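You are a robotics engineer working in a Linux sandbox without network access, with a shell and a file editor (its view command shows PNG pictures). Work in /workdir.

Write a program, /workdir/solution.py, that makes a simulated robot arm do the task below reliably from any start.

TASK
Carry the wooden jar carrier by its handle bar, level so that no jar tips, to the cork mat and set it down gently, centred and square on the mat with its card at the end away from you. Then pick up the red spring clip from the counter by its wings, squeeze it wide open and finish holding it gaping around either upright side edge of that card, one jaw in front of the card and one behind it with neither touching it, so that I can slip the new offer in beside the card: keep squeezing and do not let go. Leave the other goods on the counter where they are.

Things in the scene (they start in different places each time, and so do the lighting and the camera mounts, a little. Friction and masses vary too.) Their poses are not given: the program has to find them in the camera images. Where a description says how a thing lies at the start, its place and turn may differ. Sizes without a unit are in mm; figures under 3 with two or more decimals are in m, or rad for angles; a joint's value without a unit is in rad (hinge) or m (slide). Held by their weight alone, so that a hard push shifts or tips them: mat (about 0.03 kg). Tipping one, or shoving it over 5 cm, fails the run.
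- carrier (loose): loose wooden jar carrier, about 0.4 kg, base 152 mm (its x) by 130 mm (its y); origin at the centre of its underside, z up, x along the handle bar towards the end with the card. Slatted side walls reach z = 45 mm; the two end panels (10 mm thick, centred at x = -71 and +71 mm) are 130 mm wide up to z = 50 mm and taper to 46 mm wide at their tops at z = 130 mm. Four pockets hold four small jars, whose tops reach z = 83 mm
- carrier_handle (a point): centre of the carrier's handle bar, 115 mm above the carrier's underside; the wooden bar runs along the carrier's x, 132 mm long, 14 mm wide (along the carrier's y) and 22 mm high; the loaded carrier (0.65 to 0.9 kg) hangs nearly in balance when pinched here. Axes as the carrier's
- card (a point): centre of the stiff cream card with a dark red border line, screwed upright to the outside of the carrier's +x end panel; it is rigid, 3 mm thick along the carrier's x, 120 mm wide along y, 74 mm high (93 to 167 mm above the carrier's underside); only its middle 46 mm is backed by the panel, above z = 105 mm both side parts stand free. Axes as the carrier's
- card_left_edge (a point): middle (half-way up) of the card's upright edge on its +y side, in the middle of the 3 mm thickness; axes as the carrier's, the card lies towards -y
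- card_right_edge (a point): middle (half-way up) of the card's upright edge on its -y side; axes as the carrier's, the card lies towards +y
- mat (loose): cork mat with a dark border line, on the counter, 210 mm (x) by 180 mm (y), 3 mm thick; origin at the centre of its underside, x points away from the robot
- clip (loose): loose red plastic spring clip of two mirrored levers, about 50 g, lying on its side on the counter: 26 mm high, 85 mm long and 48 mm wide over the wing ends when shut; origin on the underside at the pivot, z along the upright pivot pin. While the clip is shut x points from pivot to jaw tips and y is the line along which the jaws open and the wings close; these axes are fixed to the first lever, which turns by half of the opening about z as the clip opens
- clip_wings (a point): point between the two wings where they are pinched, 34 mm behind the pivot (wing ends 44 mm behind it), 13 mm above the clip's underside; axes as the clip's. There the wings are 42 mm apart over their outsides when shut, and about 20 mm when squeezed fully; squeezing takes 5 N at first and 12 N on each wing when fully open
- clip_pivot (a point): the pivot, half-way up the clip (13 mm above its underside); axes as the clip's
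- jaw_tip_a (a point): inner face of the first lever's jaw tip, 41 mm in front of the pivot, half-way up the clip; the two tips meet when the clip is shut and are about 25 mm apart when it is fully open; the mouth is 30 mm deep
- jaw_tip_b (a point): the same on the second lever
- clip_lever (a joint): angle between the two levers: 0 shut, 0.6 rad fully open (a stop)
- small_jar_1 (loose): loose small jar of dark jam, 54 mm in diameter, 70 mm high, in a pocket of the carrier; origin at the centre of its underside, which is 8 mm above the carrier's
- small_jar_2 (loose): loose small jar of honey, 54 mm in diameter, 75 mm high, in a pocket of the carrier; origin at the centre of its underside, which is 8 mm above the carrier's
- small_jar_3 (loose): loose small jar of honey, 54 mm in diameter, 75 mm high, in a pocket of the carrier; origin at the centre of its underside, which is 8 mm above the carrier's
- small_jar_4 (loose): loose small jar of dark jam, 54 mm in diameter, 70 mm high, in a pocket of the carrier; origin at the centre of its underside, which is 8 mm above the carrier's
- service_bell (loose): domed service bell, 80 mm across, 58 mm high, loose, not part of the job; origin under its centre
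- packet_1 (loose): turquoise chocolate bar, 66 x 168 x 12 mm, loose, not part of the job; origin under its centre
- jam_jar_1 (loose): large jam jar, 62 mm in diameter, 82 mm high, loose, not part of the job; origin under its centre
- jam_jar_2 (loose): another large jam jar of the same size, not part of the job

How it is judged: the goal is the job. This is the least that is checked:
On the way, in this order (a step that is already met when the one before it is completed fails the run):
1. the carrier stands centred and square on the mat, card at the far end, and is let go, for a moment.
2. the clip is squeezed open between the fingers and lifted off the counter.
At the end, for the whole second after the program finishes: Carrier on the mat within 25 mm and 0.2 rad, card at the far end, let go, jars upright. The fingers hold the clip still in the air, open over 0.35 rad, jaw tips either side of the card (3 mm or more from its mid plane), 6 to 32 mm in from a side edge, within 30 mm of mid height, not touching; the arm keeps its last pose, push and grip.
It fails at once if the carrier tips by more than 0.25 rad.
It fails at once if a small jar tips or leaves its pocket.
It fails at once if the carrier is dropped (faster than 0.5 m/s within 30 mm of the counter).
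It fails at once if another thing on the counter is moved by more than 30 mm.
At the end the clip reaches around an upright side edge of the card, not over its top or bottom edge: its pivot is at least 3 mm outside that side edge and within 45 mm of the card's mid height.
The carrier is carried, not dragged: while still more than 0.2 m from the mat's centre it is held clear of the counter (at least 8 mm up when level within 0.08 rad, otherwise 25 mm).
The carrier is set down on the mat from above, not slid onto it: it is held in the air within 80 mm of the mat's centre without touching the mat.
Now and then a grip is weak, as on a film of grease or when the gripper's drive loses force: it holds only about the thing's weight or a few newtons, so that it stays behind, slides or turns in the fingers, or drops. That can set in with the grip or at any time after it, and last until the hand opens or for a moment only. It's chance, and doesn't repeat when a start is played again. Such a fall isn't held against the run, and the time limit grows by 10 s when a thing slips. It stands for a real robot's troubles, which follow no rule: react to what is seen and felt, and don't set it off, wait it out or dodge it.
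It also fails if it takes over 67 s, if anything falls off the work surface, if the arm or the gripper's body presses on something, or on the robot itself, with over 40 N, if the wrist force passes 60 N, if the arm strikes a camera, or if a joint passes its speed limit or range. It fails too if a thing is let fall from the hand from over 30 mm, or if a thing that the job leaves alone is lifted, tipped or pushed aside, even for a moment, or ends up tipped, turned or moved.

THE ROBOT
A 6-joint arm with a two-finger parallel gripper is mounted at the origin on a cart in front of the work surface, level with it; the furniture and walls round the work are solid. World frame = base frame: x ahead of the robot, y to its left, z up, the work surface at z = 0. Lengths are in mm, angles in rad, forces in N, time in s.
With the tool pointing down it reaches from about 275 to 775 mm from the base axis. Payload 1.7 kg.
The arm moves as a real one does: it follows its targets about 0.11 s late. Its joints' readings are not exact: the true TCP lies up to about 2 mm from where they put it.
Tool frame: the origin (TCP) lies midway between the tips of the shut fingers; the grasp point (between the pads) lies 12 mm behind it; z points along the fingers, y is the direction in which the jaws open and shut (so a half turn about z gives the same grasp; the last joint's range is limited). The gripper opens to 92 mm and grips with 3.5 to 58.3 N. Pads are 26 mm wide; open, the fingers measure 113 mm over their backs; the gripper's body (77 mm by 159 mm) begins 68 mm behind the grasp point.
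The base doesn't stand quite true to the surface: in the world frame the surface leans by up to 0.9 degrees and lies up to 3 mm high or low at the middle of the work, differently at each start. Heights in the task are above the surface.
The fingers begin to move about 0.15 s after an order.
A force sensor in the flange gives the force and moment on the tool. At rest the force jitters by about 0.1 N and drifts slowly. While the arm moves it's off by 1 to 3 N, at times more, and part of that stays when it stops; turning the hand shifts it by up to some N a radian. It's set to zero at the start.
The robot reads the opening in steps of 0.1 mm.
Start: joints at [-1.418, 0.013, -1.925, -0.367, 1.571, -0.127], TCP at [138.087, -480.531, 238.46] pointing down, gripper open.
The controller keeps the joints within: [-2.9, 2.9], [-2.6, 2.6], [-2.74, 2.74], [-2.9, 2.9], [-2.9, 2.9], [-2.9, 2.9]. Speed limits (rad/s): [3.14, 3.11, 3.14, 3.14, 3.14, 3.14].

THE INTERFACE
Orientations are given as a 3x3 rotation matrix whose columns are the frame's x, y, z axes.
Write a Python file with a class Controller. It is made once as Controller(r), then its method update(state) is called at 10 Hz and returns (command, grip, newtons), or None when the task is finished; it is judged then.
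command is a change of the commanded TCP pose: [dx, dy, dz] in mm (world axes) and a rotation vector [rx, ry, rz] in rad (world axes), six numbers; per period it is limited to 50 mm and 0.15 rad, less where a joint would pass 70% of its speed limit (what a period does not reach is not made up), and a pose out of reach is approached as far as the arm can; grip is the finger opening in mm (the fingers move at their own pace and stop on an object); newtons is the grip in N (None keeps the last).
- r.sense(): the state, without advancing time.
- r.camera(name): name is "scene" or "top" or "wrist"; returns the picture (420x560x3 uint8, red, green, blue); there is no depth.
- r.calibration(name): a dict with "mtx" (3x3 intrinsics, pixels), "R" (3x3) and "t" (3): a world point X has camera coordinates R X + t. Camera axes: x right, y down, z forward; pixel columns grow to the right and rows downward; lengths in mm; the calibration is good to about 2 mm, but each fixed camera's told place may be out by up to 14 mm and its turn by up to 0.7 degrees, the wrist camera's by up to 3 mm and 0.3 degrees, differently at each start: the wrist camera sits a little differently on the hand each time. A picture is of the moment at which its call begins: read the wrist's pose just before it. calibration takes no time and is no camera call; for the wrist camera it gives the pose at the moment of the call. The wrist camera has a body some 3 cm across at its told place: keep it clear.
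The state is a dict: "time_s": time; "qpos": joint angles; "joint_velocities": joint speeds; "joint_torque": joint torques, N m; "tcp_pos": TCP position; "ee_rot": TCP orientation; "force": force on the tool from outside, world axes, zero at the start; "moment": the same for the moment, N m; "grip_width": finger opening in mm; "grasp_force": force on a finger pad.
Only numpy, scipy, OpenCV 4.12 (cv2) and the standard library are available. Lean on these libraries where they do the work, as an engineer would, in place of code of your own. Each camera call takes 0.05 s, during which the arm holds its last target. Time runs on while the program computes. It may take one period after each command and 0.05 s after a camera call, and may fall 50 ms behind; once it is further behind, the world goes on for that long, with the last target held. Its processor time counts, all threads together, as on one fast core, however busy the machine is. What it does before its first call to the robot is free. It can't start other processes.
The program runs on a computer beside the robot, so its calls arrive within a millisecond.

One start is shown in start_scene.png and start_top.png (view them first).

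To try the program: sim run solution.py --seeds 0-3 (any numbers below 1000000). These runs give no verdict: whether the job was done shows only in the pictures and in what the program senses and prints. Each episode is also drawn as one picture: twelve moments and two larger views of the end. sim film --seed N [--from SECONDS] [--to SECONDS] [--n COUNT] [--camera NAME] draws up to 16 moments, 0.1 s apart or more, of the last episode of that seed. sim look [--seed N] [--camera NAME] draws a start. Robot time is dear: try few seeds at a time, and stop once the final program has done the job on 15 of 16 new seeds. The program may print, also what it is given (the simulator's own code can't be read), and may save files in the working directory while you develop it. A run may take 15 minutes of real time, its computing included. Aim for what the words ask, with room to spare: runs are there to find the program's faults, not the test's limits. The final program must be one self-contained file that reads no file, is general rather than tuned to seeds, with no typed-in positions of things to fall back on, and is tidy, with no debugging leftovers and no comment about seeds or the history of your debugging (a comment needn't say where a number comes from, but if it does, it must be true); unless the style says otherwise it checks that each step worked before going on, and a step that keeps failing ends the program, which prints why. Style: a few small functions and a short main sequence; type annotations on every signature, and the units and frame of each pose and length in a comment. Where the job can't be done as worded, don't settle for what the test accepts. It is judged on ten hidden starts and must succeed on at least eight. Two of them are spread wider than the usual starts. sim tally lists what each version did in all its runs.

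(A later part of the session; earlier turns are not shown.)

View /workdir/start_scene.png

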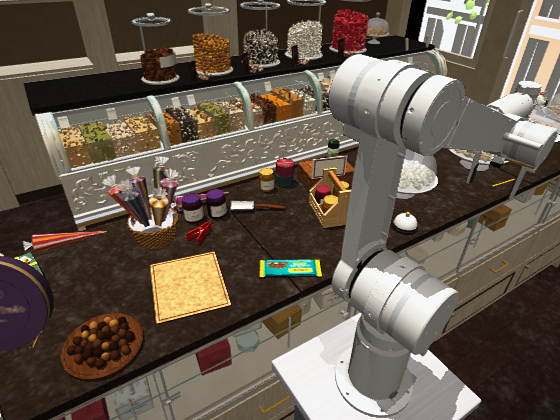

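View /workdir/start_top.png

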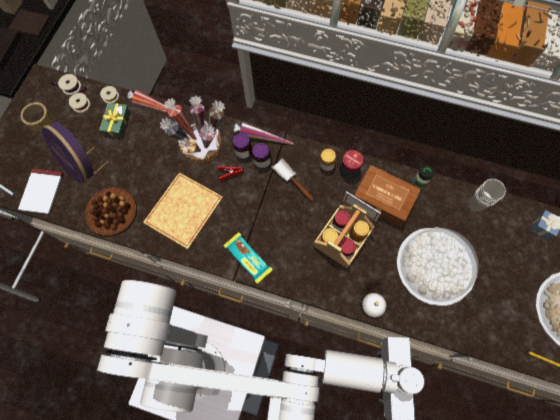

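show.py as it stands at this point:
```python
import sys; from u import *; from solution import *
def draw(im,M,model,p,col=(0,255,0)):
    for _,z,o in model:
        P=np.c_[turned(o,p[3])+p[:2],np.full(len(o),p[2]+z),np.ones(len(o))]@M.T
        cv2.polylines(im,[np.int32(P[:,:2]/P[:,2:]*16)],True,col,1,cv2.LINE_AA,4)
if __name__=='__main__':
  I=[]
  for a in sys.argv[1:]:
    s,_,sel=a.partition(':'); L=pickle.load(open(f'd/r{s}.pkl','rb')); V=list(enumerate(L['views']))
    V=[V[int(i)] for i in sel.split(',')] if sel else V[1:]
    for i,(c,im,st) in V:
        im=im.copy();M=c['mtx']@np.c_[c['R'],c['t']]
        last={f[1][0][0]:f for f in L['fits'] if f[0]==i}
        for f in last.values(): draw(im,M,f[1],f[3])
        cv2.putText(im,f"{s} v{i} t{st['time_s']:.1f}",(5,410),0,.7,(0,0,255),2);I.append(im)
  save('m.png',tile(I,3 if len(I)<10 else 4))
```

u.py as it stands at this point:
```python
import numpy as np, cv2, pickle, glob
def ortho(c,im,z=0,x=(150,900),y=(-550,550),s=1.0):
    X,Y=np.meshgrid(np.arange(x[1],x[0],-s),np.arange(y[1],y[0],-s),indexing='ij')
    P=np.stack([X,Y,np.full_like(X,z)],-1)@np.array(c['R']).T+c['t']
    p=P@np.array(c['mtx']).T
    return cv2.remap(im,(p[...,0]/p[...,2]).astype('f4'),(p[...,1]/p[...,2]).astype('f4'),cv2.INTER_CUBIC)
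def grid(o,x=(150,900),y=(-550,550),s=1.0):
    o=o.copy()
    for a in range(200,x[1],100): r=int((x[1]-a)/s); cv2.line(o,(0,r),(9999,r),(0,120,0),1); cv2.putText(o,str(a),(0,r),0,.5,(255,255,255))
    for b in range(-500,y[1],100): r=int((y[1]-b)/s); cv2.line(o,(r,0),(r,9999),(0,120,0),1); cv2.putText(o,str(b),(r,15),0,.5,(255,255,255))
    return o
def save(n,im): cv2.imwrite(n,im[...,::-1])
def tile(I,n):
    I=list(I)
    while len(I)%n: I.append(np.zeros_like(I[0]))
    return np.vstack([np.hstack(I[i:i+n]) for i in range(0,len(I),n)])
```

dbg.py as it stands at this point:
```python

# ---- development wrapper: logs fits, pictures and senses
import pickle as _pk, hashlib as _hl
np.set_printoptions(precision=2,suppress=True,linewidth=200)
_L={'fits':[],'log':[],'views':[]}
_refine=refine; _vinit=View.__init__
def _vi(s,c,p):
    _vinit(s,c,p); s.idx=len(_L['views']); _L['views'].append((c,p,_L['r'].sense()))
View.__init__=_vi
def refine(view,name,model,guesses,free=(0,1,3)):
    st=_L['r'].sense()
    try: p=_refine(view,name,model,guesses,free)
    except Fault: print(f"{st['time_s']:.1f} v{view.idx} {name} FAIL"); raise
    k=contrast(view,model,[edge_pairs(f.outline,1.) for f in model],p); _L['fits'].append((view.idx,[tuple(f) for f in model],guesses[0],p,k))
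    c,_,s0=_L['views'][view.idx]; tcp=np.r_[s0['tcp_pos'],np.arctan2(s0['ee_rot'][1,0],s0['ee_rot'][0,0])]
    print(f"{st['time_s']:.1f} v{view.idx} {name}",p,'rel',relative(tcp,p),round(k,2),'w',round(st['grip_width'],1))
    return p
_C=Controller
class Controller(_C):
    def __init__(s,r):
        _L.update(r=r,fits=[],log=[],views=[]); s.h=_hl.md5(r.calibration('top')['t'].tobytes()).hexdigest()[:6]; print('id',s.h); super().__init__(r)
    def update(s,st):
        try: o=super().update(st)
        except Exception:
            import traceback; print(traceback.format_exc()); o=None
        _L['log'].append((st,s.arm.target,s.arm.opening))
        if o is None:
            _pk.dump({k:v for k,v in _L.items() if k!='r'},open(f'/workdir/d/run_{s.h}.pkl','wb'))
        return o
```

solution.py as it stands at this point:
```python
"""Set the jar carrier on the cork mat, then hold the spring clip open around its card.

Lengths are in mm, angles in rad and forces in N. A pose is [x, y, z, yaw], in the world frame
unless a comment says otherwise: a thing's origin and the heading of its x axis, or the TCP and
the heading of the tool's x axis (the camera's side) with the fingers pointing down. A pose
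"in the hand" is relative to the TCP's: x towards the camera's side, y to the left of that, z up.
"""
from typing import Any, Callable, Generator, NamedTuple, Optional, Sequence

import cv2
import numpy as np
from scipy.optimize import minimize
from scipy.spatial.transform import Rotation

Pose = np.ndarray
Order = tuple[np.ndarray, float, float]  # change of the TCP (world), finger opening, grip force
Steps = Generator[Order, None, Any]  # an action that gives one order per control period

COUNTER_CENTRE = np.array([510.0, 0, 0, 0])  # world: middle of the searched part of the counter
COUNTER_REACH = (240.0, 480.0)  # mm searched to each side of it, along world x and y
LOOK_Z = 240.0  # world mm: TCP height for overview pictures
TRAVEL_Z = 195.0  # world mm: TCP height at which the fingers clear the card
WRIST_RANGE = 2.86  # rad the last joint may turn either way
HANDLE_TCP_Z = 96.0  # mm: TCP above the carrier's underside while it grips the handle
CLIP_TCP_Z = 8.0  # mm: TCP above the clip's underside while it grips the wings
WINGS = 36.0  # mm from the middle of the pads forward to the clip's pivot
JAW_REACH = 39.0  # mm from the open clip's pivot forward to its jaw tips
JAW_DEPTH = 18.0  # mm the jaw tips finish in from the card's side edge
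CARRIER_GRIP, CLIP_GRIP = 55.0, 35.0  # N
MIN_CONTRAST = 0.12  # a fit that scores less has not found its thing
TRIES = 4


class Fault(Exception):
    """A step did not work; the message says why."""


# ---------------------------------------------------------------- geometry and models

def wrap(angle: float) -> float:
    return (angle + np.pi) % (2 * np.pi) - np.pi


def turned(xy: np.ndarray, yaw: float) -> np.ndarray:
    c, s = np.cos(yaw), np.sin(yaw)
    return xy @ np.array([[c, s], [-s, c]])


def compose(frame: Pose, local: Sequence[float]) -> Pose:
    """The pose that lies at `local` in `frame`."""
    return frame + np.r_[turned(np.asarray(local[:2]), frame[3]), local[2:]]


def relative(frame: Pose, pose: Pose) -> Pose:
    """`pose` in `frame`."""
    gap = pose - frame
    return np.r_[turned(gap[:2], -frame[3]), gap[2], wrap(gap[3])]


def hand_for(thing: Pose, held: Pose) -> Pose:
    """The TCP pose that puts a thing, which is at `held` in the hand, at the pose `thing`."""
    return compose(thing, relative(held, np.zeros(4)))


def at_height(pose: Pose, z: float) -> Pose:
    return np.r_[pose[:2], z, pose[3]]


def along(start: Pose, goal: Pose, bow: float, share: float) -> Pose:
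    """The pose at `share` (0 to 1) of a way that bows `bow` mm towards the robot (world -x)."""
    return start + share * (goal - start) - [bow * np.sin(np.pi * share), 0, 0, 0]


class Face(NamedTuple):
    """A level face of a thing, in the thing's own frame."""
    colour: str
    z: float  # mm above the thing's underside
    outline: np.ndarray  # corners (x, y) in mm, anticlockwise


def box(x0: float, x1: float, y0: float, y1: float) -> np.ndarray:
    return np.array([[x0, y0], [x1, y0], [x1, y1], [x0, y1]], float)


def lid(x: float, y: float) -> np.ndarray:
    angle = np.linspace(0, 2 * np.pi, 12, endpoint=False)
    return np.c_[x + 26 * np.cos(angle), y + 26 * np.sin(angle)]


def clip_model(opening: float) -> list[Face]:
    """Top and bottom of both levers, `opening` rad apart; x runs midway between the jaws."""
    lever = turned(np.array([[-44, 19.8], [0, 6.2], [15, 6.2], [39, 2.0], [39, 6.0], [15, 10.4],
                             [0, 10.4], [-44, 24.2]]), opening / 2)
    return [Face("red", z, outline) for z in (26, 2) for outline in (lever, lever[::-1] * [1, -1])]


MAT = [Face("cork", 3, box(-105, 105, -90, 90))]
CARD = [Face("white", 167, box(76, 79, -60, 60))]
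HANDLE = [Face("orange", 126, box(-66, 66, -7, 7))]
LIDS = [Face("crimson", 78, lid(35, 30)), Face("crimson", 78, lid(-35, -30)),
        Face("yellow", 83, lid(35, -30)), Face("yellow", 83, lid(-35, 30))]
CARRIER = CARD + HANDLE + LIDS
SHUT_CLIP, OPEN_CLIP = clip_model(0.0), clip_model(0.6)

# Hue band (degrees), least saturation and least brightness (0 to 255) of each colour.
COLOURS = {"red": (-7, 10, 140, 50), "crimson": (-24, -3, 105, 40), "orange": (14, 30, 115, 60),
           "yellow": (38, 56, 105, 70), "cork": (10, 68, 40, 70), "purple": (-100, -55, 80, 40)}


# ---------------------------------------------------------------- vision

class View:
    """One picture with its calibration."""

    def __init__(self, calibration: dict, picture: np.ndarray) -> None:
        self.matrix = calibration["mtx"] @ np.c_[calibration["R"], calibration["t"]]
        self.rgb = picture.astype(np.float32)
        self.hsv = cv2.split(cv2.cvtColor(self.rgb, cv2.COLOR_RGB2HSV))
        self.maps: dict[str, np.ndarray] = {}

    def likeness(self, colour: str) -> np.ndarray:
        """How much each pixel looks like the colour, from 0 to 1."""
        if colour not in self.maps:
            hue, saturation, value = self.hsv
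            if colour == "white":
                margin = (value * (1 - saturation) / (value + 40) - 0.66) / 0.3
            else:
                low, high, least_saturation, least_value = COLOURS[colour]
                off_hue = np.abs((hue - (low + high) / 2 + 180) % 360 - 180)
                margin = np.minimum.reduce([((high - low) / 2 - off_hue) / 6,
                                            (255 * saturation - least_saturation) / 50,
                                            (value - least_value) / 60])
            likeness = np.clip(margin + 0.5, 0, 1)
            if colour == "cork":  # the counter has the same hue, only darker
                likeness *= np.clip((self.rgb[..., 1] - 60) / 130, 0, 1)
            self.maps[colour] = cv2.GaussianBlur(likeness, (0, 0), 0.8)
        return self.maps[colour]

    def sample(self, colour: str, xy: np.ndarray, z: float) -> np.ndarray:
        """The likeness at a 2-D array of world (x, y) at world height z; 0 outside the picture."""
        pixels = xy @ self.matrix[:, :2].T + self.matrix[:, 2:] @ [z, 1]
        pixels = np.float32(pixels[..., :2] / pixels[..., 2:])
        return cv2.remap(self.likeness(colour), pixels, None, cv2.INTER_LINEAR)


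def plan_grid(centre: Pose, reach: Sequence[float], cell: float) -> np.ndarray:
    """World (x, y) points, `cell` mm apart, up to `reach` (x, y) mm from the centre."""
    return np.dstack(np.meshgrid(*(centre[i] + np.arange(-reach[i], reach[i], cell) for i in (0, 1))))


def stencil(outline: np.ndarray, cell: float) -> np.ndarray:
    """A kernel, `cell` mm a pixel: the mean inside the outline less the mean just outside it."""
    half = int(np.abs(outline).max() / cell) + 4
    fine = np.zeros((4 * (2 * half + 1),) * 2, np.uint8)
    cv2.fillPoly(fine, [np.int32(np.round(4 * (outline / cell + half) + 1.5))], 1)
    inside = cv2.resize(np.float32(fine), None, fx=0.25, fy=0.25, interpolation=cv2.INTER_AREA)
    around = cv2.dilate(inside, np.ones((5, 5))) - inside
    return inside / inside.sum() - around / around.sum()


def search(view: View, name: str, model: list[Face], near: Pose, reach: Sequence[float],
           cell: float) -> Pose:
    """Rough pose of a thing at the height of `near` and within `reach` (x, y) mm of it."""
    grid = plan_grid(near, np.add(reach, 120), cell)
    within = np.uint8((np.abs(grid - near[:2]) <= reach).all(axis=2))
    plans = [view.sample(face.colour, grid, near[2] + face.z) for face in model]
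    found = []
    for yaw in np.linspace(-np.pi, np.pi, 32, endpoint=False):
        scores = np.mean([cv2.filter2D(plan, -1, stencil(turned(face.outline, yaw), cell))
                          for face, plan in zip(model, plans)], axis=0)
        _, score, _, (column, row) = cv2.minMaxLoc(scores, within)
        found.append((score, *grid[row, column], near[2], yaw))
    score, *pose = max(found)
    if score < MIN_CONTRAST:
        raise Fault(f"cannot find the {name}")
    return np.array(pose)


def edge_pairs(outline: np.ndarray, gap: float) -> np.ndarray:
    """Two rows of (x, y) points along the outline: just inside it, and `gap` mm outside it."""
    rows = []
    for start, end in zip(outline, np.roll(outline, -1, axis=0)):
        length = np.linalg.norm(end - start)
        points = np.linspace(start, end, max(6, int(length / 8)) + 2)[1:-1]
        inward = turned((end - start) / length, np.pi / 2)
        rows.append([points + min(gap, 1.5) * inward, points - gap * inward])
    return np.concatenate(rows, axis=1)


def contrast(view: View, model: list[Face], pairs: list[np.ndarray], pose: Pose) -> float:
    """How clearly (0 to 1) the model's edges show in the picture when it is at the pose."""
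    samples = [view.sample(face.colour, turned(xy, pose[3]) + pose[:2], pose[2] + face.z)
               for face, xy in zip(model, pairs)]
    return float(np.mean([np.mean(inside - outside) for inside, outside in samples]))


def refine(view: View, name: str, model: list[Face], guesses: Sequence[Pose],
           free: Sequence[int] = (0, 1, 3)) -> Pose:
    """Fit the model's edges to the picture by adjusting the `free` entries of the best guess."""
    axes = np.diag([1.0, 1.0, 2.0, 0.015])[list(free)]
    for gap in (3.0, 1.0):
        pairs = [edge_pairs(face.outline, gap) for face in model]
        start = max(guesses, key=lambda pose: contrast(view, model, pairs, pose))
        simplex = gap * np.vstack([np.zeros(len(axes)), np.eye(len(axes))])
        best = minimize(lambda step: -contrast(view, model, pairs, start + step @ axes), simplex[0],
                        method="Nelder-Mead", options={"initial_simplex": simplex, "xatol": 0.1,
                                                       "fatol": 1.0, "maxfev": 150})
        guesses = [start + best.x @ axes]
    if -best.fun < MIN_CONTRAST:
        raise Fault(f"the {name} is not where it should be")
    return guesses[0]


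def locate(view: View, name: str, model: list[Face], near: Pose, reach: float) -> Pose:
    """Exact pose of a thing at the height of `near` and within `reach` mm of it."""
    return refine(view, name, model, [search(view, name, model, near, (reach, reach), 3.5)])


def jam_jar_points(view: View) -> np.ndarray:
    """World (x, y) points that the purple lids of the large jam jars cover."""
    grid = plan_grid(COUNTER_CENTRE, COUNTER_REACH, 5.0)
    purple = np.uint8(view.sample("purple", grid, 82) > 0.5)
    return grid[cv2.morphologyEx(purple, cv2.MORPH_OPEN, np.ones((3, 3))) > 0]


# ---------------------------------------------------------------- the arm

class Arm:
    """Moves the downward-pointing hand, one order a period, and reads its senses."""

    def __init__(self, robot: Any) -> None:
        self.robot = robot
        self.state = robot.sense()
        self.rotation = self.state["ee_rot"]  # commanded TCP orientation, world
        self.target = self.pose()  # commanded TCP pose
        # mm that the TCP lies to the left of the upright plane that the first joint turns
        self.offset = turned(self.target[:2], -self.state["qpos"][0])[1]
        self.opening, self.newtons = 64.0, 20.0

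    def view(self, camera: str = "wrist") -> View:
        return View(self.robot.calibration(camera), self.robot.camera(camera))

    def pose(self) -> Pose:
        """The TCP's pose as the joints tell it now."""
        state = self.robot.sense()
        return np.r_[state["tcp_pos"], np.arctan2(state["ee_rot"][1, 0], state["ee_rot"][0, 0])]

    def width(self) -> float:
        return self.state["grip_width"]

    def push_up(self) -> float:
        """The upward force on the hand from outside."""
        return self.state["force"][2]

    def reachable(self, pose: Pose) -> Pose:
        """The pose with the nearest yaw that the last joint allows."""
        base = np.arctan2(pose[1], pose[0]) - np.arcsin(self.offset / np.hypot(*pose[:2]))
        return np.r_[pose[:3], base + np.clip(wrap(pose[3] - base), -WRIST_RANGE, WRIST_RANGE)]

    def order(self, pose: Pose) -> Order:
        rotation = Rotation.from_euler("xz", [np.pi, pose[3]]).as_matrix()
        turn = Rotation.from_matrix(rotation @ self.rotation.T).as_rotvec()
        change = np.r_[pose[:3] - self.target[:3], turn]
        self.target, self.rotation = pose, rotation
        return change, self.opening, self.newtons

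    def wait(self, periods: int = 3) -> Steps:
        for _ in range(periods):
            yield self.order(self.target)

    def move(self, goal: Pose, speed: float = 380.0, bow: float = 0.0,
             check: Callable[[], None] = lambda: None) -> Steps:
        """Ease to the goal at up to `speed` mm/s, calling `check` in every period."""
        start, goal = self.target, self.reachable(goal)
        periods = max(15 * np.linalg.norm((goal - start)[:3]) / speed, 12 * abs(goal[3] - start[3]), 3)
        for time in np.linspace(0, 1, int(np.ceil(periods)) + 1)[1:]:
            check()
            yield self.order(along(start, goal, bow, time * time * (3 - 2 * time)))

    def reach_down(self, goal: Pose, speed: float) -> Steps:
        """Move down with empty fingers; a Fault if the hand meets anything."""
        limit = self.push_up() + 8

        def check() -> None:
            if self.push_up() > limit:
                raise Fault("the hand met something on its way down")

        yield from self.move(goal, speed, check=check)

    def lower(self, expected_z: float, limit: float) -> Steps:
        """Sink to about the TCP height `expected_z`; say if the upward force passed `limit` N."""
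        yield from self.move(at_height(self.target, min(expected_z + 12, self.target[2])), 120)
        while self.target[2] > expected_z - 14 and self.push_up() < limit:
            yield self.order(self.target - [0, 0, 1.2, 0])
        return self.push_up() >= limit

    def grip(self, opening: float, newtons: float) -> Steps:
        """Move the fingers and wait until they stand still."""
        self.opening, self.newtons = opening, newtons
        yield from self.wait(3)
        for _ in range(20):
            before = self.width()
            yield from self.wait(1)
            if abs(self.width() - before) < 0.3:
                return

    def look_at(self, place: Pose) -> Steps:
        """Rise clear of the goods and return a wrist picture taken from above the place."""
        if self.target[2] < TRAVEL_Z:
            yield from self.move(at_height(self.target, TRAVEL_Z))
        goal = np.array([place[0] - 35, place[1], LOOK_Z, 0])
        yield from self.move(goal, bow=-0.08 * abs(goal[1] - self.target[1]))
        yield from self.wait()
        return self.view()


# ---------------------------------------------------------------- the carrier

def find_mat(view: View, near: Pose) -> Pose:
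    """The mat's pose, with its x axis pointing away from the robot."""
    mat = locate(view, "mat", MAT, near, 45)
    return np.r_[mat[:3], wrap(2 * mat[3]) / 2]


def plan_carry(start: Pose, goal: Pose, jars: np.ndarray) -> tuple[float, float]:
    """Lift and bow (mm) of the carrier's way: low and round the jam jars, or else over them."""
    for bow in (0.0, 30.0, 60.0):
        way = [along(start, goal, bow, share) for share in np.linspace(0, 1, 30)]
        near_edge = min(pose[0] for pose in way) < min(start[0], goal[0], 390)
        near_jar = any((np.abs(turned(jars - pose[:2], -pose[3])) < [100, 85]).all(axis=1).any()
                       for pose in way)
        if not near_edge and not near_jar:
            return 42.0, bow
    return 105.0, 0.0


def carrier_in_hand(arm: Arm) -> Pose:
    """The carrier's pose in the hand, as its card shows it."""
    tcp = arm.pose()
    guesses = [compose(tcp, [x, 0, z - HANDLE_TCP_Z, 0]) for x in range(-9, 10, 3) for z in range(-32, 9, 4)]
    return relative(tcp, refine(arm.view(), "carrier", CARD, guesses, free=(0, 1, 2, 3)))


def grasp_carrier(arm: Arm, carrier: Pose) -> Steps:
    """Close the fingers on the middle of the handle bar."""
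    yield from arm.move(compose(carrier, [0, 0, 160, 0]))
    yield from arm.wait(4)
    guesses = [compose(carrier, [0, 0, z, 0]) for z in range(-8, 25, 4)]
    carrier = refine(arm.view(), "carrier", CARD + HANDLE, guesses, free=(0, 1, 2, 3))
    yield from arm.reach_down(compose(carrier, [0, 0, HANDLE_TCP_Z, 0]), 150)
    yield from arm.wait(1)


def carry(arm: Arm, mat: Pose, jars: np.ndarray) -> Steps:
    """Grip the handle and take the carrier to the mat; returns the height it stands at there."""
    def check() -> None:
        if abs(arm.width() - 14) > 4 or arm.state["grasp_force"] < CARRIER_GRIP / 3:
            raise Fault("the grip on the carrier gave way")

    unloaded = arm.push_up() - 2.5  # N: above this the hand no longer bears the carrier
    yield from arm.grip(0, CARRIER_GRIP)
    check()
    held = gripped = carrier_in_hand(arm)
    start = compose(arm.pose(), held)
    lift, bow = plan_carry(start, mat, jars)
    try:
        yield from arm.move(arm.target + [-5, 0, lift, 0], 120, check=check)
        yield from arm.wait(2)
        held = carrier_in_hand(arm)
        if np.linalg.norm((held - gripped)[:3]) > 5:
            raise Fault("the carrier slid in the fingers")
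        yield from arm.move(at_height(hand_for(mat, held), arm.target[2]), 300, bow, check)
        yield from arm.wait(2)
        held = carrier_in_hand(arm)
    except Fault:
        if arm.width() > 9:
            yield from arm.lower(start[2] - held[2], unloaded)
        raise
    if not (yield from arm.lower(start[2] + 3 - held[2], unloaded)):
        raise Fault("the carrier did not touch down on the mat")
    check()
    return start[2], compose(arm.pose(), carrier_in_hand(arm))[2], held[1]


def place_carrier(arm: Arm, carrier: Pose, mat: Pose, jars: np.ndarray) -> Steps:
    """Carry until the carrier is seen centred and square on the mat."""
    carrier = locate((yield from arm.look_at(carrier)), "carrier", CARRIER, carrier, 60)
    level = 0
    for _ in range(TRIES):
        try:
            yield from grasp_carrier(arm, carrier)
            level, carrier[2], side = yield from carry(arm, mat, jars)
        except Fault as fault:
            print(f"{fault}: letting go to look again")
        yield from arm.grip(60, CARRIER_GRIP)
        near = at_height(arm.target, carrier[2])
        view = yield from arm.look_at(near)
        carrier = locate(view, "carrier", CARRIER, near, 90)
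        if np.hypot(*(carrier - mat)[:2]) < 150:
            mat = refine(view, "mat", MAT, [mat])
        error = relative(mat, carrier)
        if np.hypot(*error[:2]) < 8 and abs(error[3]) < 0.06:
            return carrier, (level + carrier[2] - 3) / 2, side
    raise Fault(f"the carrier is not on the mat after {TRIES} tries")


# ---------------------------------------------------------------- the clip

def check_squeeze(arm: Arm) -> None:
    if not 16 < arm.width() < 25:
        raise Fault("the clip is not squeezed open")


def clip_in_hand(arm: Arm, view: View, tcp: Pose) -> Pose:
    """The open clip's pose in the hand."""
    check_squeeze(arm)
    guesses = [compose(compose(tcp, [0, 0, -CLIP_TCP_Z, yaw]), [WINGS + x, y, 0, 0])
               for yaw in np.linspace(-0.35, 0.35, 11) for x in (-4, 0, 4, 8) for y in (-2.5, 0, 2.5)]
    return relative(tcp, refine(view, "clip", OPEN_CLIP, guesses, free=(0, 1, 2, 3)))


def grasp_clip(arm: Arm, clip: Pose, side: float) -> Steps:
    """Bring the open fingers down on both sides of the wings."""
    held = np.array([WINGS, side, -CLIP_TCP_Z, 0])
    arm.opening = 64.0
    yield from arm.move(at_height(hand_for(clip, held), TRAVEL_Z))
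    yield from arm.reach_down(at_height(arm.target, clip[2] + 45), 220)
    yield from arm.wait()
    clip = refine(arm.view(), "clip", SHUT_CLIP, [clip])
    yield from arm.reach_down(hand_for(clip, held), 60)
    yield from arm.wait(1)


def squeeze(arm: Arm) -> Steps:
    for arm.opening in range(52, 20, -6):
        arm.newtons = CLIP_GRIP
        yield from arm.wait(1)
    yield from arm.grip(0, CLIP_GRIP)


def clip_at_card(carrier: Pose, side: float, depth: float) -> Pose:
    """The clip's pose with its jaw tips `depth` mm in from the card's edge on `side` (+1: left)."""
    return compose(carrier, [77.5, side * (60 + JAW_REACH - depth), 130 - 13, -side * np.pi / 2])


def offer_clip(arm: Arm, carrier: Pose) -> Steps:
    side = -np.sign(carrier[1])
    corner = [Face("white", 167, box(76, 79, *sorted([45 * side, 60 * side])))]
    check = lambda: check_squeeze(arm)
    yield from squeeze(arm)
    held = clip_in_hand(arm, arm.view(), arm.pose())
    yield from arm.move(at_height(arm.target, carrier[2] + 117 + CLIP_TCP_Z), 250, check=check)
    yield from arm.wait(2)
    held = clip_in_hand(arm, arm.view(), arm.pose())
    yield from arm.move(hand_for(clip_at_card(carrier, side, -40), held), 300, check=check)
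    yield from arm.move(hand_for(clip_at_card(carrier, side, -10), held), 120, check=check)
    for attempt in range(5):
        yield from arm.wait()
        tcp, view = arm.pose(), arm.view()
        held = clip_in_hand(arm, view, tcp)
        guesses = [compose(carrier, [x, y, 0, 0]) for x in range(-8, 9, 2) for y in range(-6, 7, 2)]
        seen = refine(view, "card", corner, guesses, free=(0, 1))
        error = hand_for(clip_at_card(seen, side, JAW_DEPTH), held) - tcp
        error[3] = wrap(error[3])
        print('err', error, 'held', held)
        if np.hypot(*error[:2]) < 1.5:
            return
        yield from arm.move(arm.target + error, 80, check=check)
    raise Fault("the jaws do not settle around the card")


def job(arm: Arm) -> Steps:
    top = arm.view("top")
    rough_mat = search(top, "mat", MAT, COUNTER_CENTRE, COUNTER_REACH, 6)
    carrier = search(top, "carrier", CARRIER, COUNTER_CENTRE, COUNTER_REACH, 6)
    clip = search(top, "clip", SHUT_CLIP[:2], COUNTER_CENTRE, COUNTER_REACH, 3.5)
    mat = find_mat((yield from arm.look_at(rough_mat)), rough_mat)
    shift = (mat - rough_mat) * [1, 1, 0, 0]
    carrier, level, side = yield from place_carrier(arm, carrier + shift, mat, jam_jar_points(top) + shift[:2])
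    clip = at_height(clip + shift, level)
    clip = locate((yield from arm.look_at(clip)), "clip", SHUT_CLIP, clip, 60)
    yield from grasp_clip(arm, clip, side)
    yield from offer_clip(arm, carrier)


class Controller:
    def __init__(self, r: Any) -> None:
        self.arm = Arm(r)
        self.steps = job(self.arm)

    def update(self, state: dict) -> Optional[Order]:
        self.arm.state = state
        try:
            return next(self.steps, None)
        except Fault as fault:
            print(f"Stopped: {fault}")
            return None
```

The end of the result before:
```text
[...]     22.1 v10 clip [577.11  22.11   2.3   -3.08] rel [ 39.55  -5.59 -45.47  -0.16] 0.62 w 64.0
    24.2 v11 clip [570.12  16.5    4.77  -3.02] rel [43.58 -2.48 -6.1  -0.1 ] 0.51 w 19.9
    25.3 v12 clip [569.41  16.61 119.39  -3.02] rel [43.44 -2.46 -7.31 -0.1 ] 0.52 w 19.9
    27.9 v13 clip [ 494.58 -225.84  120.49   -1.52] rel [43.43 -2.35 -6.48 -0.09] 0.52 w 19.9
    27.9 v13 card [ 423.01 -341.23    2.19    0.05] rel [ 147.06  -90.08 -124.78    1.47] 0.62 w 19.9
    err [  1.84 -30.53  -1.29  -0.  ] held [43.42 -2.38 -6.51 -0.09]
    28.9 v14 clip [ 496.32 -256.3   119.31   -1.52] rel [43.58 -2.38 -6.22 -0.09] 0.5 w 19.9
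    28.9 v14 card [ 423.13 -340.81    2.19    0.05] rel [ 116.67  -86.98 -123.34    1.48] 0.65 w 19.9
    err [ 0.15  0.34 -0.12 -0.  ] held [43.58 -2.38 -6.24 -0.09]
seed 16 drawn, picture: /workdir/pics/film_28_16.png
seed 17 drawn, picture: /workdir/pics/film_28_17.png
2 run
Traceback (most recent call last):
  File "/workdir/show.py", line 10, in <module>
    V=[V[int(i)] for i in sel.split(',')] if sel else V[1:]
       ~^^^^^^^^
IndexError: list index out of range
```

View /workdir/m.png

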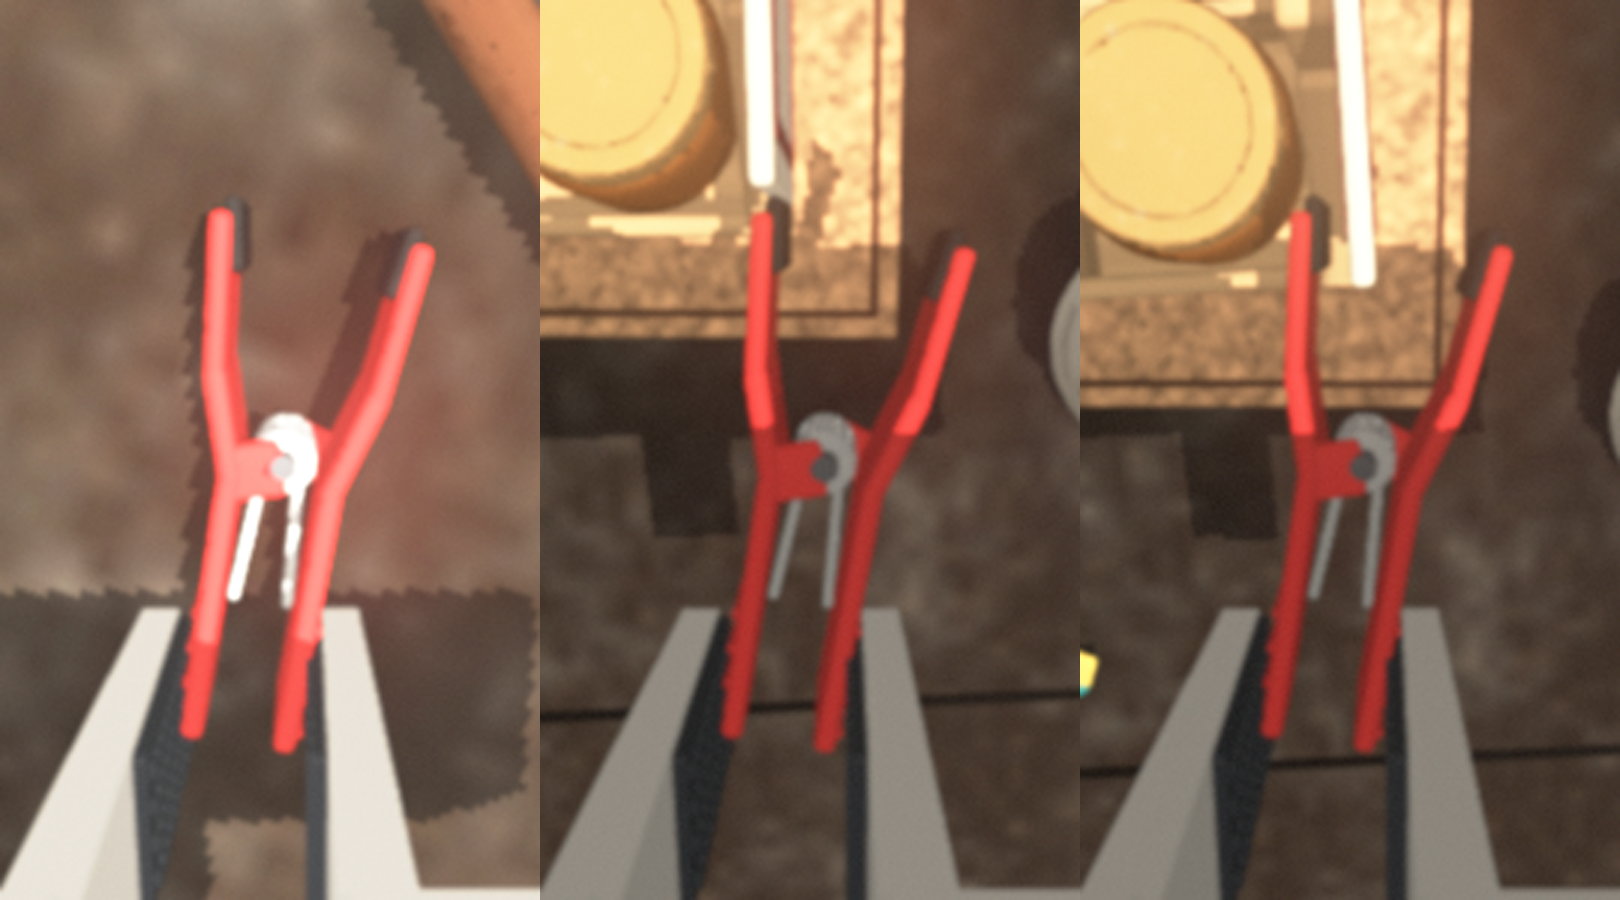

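```bash
cd /workdir; python3 show.py 2:10,11,13,14 16:10,11,13,14 17:6,8,11,14
```

View /workdir/m.png

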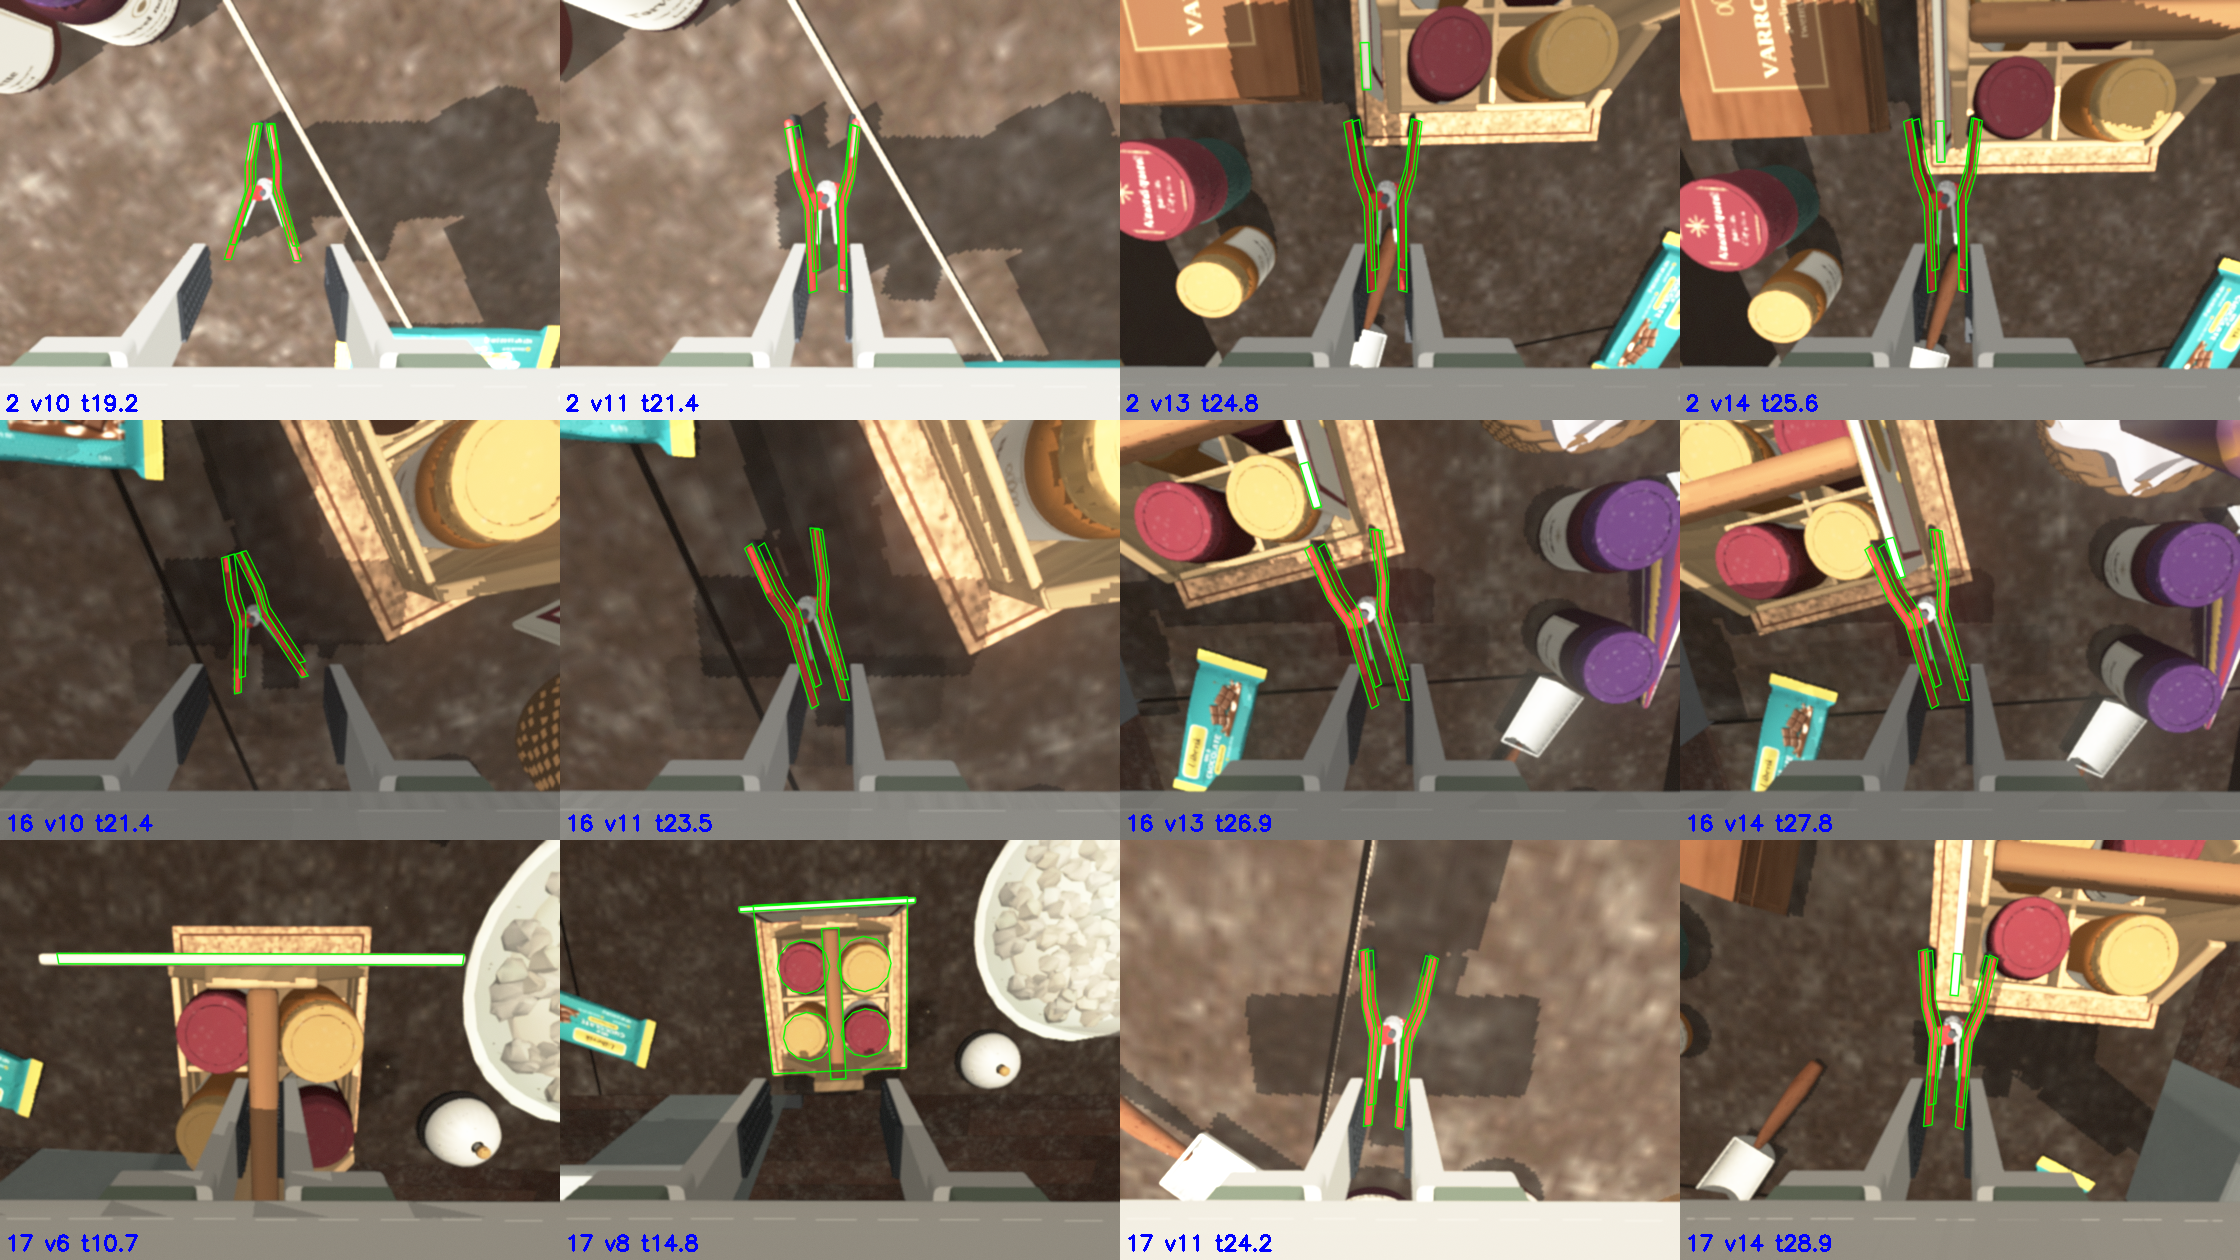

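```bash
cd /workdir; python3 - <<'E'
s=open('solution.py').read()
def between(a,b,new):
    global s
    i=s.index(a);j=s.index(b,i); s=s[:i]+new+s[j:]
s=s.replace("from typing import","from contextlib import suppress\nfrom typing import")
s=s.replace("WINGS = 36.0","WINGS = 34.0")
between("def edge_pairs","def contrast",'''def edge_pairs(outline: np.ndarray) -> np.ndarray:
    """Two rows of (x, y) points along the outline, in mm: just inside it and just outside it."""
    rows = []
    for start, end in zip(outline, np.roll(outline, -1, axis=0)):
        length = np.linalg.norm(end - start)
        points = np.linspace(start, end, max(4, int(length / 12)) + 2)[1:-1]
        inward = turned((end - start) / length, np.pi / 2)
        rows += [[points + min(gap, 1.5) * inward, points - gap * inward] for gap in (0.6, 1.5, 2.7, 4)]
    return np.concatenate(rows, axis=1)


''')
between("    axes = np.diag","def locate",'''    pairs = [edge_pairs(face.outline) for face in model]
    axes = np.diag([1.0, 1.0, 2.0, 0.015])[list(free)]  # one unit moves the edges about 1 mm
    pose = max(guesses, key=lambda guess: contrast(view, model, pairs, guess))
    for size in (3.0, -1.5):
        simplex = size * np.vstack([np.zeros(len(axes)), np.eye(len(axes))])
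        best = minimize(lambda step: -contrast(view, model, pairs, pose + step @ axes), simplex[0],
                        method="Nelder-Mead", options={"initial_simplex": simplex, "xatol": 0.1,
                                                       "fatol": 1.0, "maxfev": 150})
        pose = pose + best.x @ axes
    if -best.fun < MIN_CONTRAST:
        raise Fault(f"the {name} is not where it should be")
    return pose


''')
s=s.replace('''        self.opening, self.newtons = 64.0, 20.0
''','''        self.opening, self.newtons = OPENING, CLIP_GRIP
        self.seen_middle = 0.0  # y in the hand (mm) at which the camera sees a centred thing
''')
s=s.replace("CARRIER_GRIP, CLIP","OPENING = 64.0  # mm between the fingers before a grasp\nCARRIER_GRIP, CLIP")
between("    def reach_down","    def grip",'''    def descend(self, goal: Pose, speed: float) -> Steps:
        """Move down; a Fault if the hand or its load meets anything."""
        limit = self.push_up() + 8

        def check() -> None:
            if self.push_up() > limit:
                raise Fault("something is in the way below the hand")

        yield from self.move(goal, speed, check=check)

    def lower(self, expected_z: float, margin: float) -> Steps:
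        """Sink gently until the load touches down, `margin` mm or less from that world TCP height."""
        limit = self.push_up() + 4
        yield from self.descend(at_height(self.target, min(expected_z + margin, self.target[2])), 120)
        while self.target[2] > expected_z - margin and self.push_up() < limit:
            yield self.order(self.target - [0, 0, 1.3, 0])
            if self.push_up() >= limit:  # believe it only if it is still felt at rest
                yield from self.wait(2)

''')
between("def carrier_in_hand","class Controller",'''def inspect_carrier(arm: Arm, near: Pose) -> Steps:
    """Look from above, then from just over the handle; returns the carrier's pose and the overview."""
    overview = yield from arm.look_at(near)
    carrier = locate(overview, "carrier", CARRIER, near, 110)
    yield from arm.move(compose(carrier, [0, 0, 165, 0]))
    yield from arm.wait(4)
    guesses = [compose(carrier, [x, y, z, 0]) for x in (-3, 0, 3) for y in (-3, 0, 3) for z in range(-12, 25, 4)]
    return refine(arm.view(), "carrier", CARD + HANDLE, guesses, free=(0, 1, 2, 3)), overview


def carrier_in_hand(arm: Arm) -> Pose:
    """The carrier's pose in the hand, as its card shows it."""
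    tcp = arm.pose()
    guesses = [compose(tcp, [x, y, z - HANDLE_TCP_Z, 0])
               for x in range(-9, 10, 3) for y in (-2.5, 0, 2.5) for z in range(-36, 9, 4)]
    return relative(tcp, refine(arm.view(), "carrier", CARD, guesses, free=(0, 1, 2, 3)))


def carry(arm: Arm, carrier: Pose, mat: Pose, jars: np.ndarray) -> Steps:
    """Grip the middle of the handle bar and take the carrier to just over the mat."""
    def check() -> None:
        if abs(arm.width() - 14) > 4 or arm.state["grasp_force"] < CARRIER_GRIP / 3:
            raise Fault("the grip on the carrier gave way")

    yield from arm.descend(compose(carrier, [0, 0, HANDLE_TCP_Z, 0]), 150)
    yield from arm.wait(1)
    yield from arm.grip(0, CARRIER_GRIP)
    check()
    gripped = carrier_in_hand(arm)
    arm.seen_middle = gripped[1]
    lift, bow = plan_carry(carrier, mat, jars)
    yield from arm.move(arm.target + [-5, 0, lift, 0], 120, check=check)
    yield from arm.wait(2)
    held = carrier_in_hand(arm)
    if np.linalg.norm((held - gripped)[:3]) > 5:
        raise Fault("the carrier slid in the fingers")
    yield from arm.move(at_height(hand_for(mat, held), arm.target[2]), 300, bow, check)


def set_down(arm: Arm, level: float) -> Steps:
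    """Stand the carrier, if it is still in the hand, at about that world height, and let go."""
    yield from arm.wait()
    if 9 < arm.width() < 20:
        with suppress(Fault):  # it is out of the fingers or on something: the next look tells
            yield from arm.lower(level - carrier_in_hand(arm)[2], 13)
    yield from arm.grip(OPENING, CARRIER_GRIP)


def place_carrier(arm: Arm, carrier: Pose, mat: Pose, jars: np.ndarray) -> Steps:
    """Carry until the carrier is seen centred and square on the mat; returns its pose there."""
    for _ in range(TRIES):
        try:
            yield from carry(arm, carrier, mat, jars)
        except Fault as fault:
            print(f"Trying again: {fault}")
        yield from set_down(arm, carrier[2] + 3)
        carrier, overview = yield from inspect_carrier(arm, at_height(arm.target, carrier[2]))
        if np.hypot(*(carrier - mat)[:2]) < 60:
            mat = refine(overview, "mat", MAT, [at_height(mat, carrier[2] - 3)])
        error = relative(mat, carrier)
        if np.hypot(*error[:2]) < 8 and abs(error[3]) < 0.06:
            return carrier
    raise Fault(f"the carrier is not on the mat after {TRIES} tries")


# ---------------------------------------------------------------- the clip

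def check_squeeze(arm: Arm) -> None:
    if not 16 < arm.width() < 25:
        raise Fault("the clip is not squeezed open")


def squeeze(arm: Arm) -> Steps:
    """Close the fingers on the wings, slowly so that the clip keeps its place."""
    arm.newtons = CLIP_GRIP
    for opening in range(52, 20, -6):
        arm.opening = opening
        yield from arm.wait(1)
    yield from arm.grip(0, CLIP_GRIP)


def clip_in_hand(arm: Arm, view: View, tcp: Pose) -> Pose:
    """The open clip's pose in the hand, as the view taken at the TCP pose `tcp` shows it."""
    check_squeeze(arm)
    guesses = [compose(compose(tcp, [0, 0, -CLIP_TCP_Z, yaw]), [WINGS + x, arm.seen_middle, 0, 0])
               for yaw in np.linspace(-0.36, 0.36, 19) for x in (0, 4, 8, 12)]
    held = relative(tcp, refine(view, "clip", OPEN_CLIP, guesses, free=(0, 1, 2, 3)))
    if abs(held[2] + CLIP_TCP_Z) > 10:
        raise Fault("the clip has turned in the fingers")
    return held


def reach_for_clip(arm: Arm, clip: Pose) -> Steps:
    """Bring the open fingers down on both sides of the wings."""
    held = np.array([WINGS, arm.seen_middle, -CLIP_TCP_Z, 0])
    yield from arm.move(at_height(hand_for(clip, held), TRAVEL_Z))
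    yield from arm.descend(at_height(arm.target, clip[2] + 45), 200)
    yield from arm.wait()
    guesses = [compose(clip, [x, y, 0, 0]) for x in (-3, 0, 3) for y in (-6, -3, 0, 3, 6)]
    yield from arm.descend(hand_for(refine(arm.view(), "clip", SHUT_CLIP, guesses), held), 60)
    yield from arm.wait(1)


def clip_at_card(carrier: Pose, depth: float) -> Pose:
    """The clip's pose with its jaw tips `depth` mm in from the card's inner side edge.

    The inner edge is the one towards the middle of the counter, where the hand has room."""
    side = -np.sign(carrier[1])
    return compose(carrier, [77.5, side * (60 + JAW_REACH - depth), 130 - 13, -side * np.pi / 2])


def bring_clip(arm: Arm, carrier: Pose) -> Steps:
    """Squeeze the clip open, lift it and bring its jaws to just short of the card."""
    def check() -> None:
        check_squeeze(arm)

    yield from squeeze(arm)
    check()
    yield from arm.move(at_height(arm.target, clip_at_card(carrier, 0)[2] + CLIP_TCP_Z), 200, check=check)
    yield from arm.wait(2)
    held = clip_in_hand(arm, arm.view(), arm.pose())
    yield from arm.move(hand_for(clip_at_card(carrier, -40), held), 300, check=check)
    yield from arm.move(hand_for(clip_at_card(carrier, -10), held), 120, check=check)


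def straddle_card(arm: Arm, carrier: Pose) -> Steps:
    """Steer the jaws round the card by pictures that show both, until it is seen between them."""
    corner = [Face("white", 167, box(76, 79, *((-60, -45) if carrier[1] > 0 else (45, 60))))]
    guesses = [compose(carrier, [x, y, 0, 0]) for x in range(-8, 9, 2) for y in range(-6, 7, 2)]
    for _ in range(2 * TRIES):
        yield from arm.wait()
        tips_in = relative(clip_at_card(carrier, 6), arm.target)[0] > -WINGS - 6
        if tips_in and arm.width() >= 25:
            print("Squeezing again: the clip has shut on the card")
            yield from arm.grip(OPENING, CLIP_GRIP)
            yield from squeeze(arm)
            continue
        tcp, view = arm.pose(), arm.view()
        held = clip_in_hand(arm, view, tcp)
        wanted = clip_at_card(refine(view, "card", corner, guesses, free=(0, 1)), JAW_DEPTH)
        error = relative(wanted, compose(tcp, held))
        if abs(error[0]) < 3 and abs(error[1]) < 1.5 and abs(error[3]) < 0.05:
            return
        with suppress(Fault):  # a squeeze that gives way stops the move and is dealt with above
            yield from arm.move(arm.target + hand_for(wanted, held) - tcp, 80, check=lambda: check_squeeze(arm))
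    raise Fault("the jaws do not settle round the card")


def put_back(arm: Arm, carrier: Pose, pick_up: Pose) -> Steps:
    """Lay the clip, if it is still in the hand, back at the TCP pose `pick_up`, and let go."""
    yield from arm.wait()
    if arm.width() > 12:
        away = clip_at_card(carrier, -45)
        if arm.target[2] > away[2] and np.hypot(*(arm.target - pick_up)[:2]) > 5:
            back = max(0.0, relative(away, arm.target)[0] + WINGS)
            yield from arm.move(arm.target - np.r_[turned(np.array([back, 0]), away[3]), 0, 0], 150)
            yield from arm.move(at_height(pick_up, arm.target[2]), 300)
            yield from arm.wait(2)
        with suppress(Fault):  # a clip that hangs down meets the counter early
            yield from arm.descend(at_height(pick_up, min(pick_up[2] + 60, arm.target[2])), 200)
            yield from arm.descend(pick_up, 40)
    yield from arm.grip(OPENING, CLIP_GRIP)


def present_clip(arm: Arm, near: Pose, carrier: Pose) -> Steps:
    """Pick up the clip, which lies close to `near`, until it is held open round the card."""
    for _ in range(TRIES):
        clip = locate((yield from arm.look_at(near)), "clip", SHUT_CLIP, near, 130)
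        pick_up = None
        try:
            yield from reach_for_clip(arm, clip)
            pick_up = arm.target
            yield from bring_clip(arm, carrier)
            yield from straddle_card(arm, carrier)
            return
        except Fault as fault:
            print(f"Trying again: {fault}")
        if pick_up is not None:
            yield from put_back(arm, carrier, pick_up)
        near = at_height(compose(arm.target, [WINGS, 0, 0, 0]), near[2])
    raise Fault(f"the clip is not held round the card after {TRIES} tries")


# ---------------------------------------------------------------- the job

def job(arm: Arm) -> Steps:
    top = arm.view("top")
    rough_mat = search(top, "mat", MAT, COUNTER_CENTRE, COUNTER_REACH, 6)
    rough_carrier = search(top, "carrier", CARRIER, COUNTER_CENTRE, COUNTER_REACH, 6)
    rough_clip = search(top, "clip", SHUT_CLIP[:2], COUNTER_CENTRE, COUNTER_REACH, 3.5)
    mat = find_mat((yield from arm.look_at(rough_mat)), rough_mat)
    shift = (mat - rough_mat) * [1, 1, 0, 0]  # world mm by which the top camera is out
    carrier, _ = yield from inspect_carrier(arm, rough_carrier + shift)
    placed = yield from place_carrier(arm, carrier, mat, jam_jar_points(top) + shift[:2])
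    level = (carrier[2] + placed[2] - 3) / 2  # world height of the counter between the two
    yield from present_clip(arm, at_height(rough_clip + shift, level), placed)


''')
open('solution.py','w').write(s)
s=open('dbg.py').read().replace("edge_pairs(f.outline,1.)","edge_pairs(f.outline)");open('dbg.py','w').write(s)
E
cat > t2.py <<'E'
from u import *; from solution import *; import time
cv2.setNumThreads(1); np.set_printoptions(precision=2,suppress=True)
class F:
    def __init__(s,c,im,st): s.c,s.im,s.st=c,im,st; s.seen_middle=1
    def pose(s): return np.r_[s.st['tcp_pos'],np.arctan2(s.st['ee_rot'][1,0],s.st['ee_rot'][0,0])]
    def view(s): return View(s.c,s.im)
    def width(s): return s.st['grip_width']
for f in sorted(glob.glob('d/r*.pkl')):
    for i,(c,im,st) in enumerate(pickle.load(open(f,'rb'))['views']):
        a=F(c,im,st);t=time.time()
        if 12<a.width()<15: print(f,i,'car',carrier_in_hand(a),round(time.time()-t,2))
        if 17<a.width()<24: print(f,i,'clip',clip_in_hand(a,a.view(),a.pose()),round(time.time()-t,2))
E
OMP_NUM_THREADS=1 python3 t2.py
```

```text
d/r1.pkl 4 car [ -0.27   3.   -97.78   0.  ] 0.02
d/r1.pkl 5 car [ -0.12   3.02 -97.9    0.  ] 0.02
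d/r1.pkl 6 car [ -0.16   3.03 -97.7    0.  ] 0.02
d/r1.pkl 10 clip [43.66 -3.58 -3.96 -0.18] 0.03
d/r1.pkl 11 clip [42.89 -3.6  -9.18 -0.17] 0.03
d/r1.pkl 12 clip [42.45 -3.68 -5.84 -0.17] 0.03
d/r1.pkl 13 clip [42.6  -3.63 -5.26 -0.17] 0.03
d/r1.pkl 14 clip [42.48 -3.54 -5.52 -0.17] 0.03
d/r16.pkl 4 car [  0.21   1.64 -97.08  -0.  ] 0.02
d/r16.pkl 5 car [  0.57   1.68 -97.24   0.  ] 0.02
d/r16.pkl 6 car [  0.28   1.49 -97.02  -0.  ] 0.02
d/r16.pkl 7 car [ -0.24   1.59 -97.16  -0.  ] 0.02
d/r16.pkl 11 clip [43.05 10.96 -8.77  0.25] 0.03
d/r16.pkl 12 clip [42.93 11.01 -8.7   0.25] 0.03
d/r16.pkl 13 clip [42.51 11.12 -9.76  0.25] 0.03
d/r16.pkl 14 clip [42.23 11.11 -9.83  0.25] 0.03
d/r17.pkl 4 car [ -0.45   1.35 -96.97  -0.  ] 0.02
d/r17.pkl 5 car [ -0.08   1.43 -97.14  -0.  ] 0.02
d/r17.pkl 6 car [ -0.28   1.73 -97.74  -0.  ] 0.02
d/r17.pkl 7 car [ -0.64   1.68 -97.17  -0.  ] 0.02
d/r17.pkl 11 clip [43.37 -2.46 -5.87 -0.1 ] 0.03
d/r17.pkl 12 clip [43.09 -2.38 -7.05 -0.1 ] 0.03
d/r17.pkl 13 clip [43.21 -2.33 -6.24 -0.09] 0.03
d/r17.pkl 14 clip [43.31 -2.38 -6.21 -0.09] 0.03
d/r2.pkl 4 car [ -0.44   0.47 -96.59  -0.  ] 0.02
d/r2.pkl 5 car [ -0.27   0.38 -97.13  -0.  ] 0.02
d/r2.pkl 6 car [ -0.39   0.69 -97.13   0.  ] 0.02
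d/r2.pkl 7 car [ -0.67   0.64 -96.89   0.  ] 0.02
d/r2.pkl 11 clip [ 38.4    0.76 -10.58   0.01] 0.03
d/r2.pkl 12 clip [41.55  0.88 -5.57  0.01] 0.03
d/r2.pkl 13 clip [40.34  0.94 -7.66  0.01] 0.03
d/r2.pkl 14 clip [40.55  0.82 -7.17  0.01] 0.03
```

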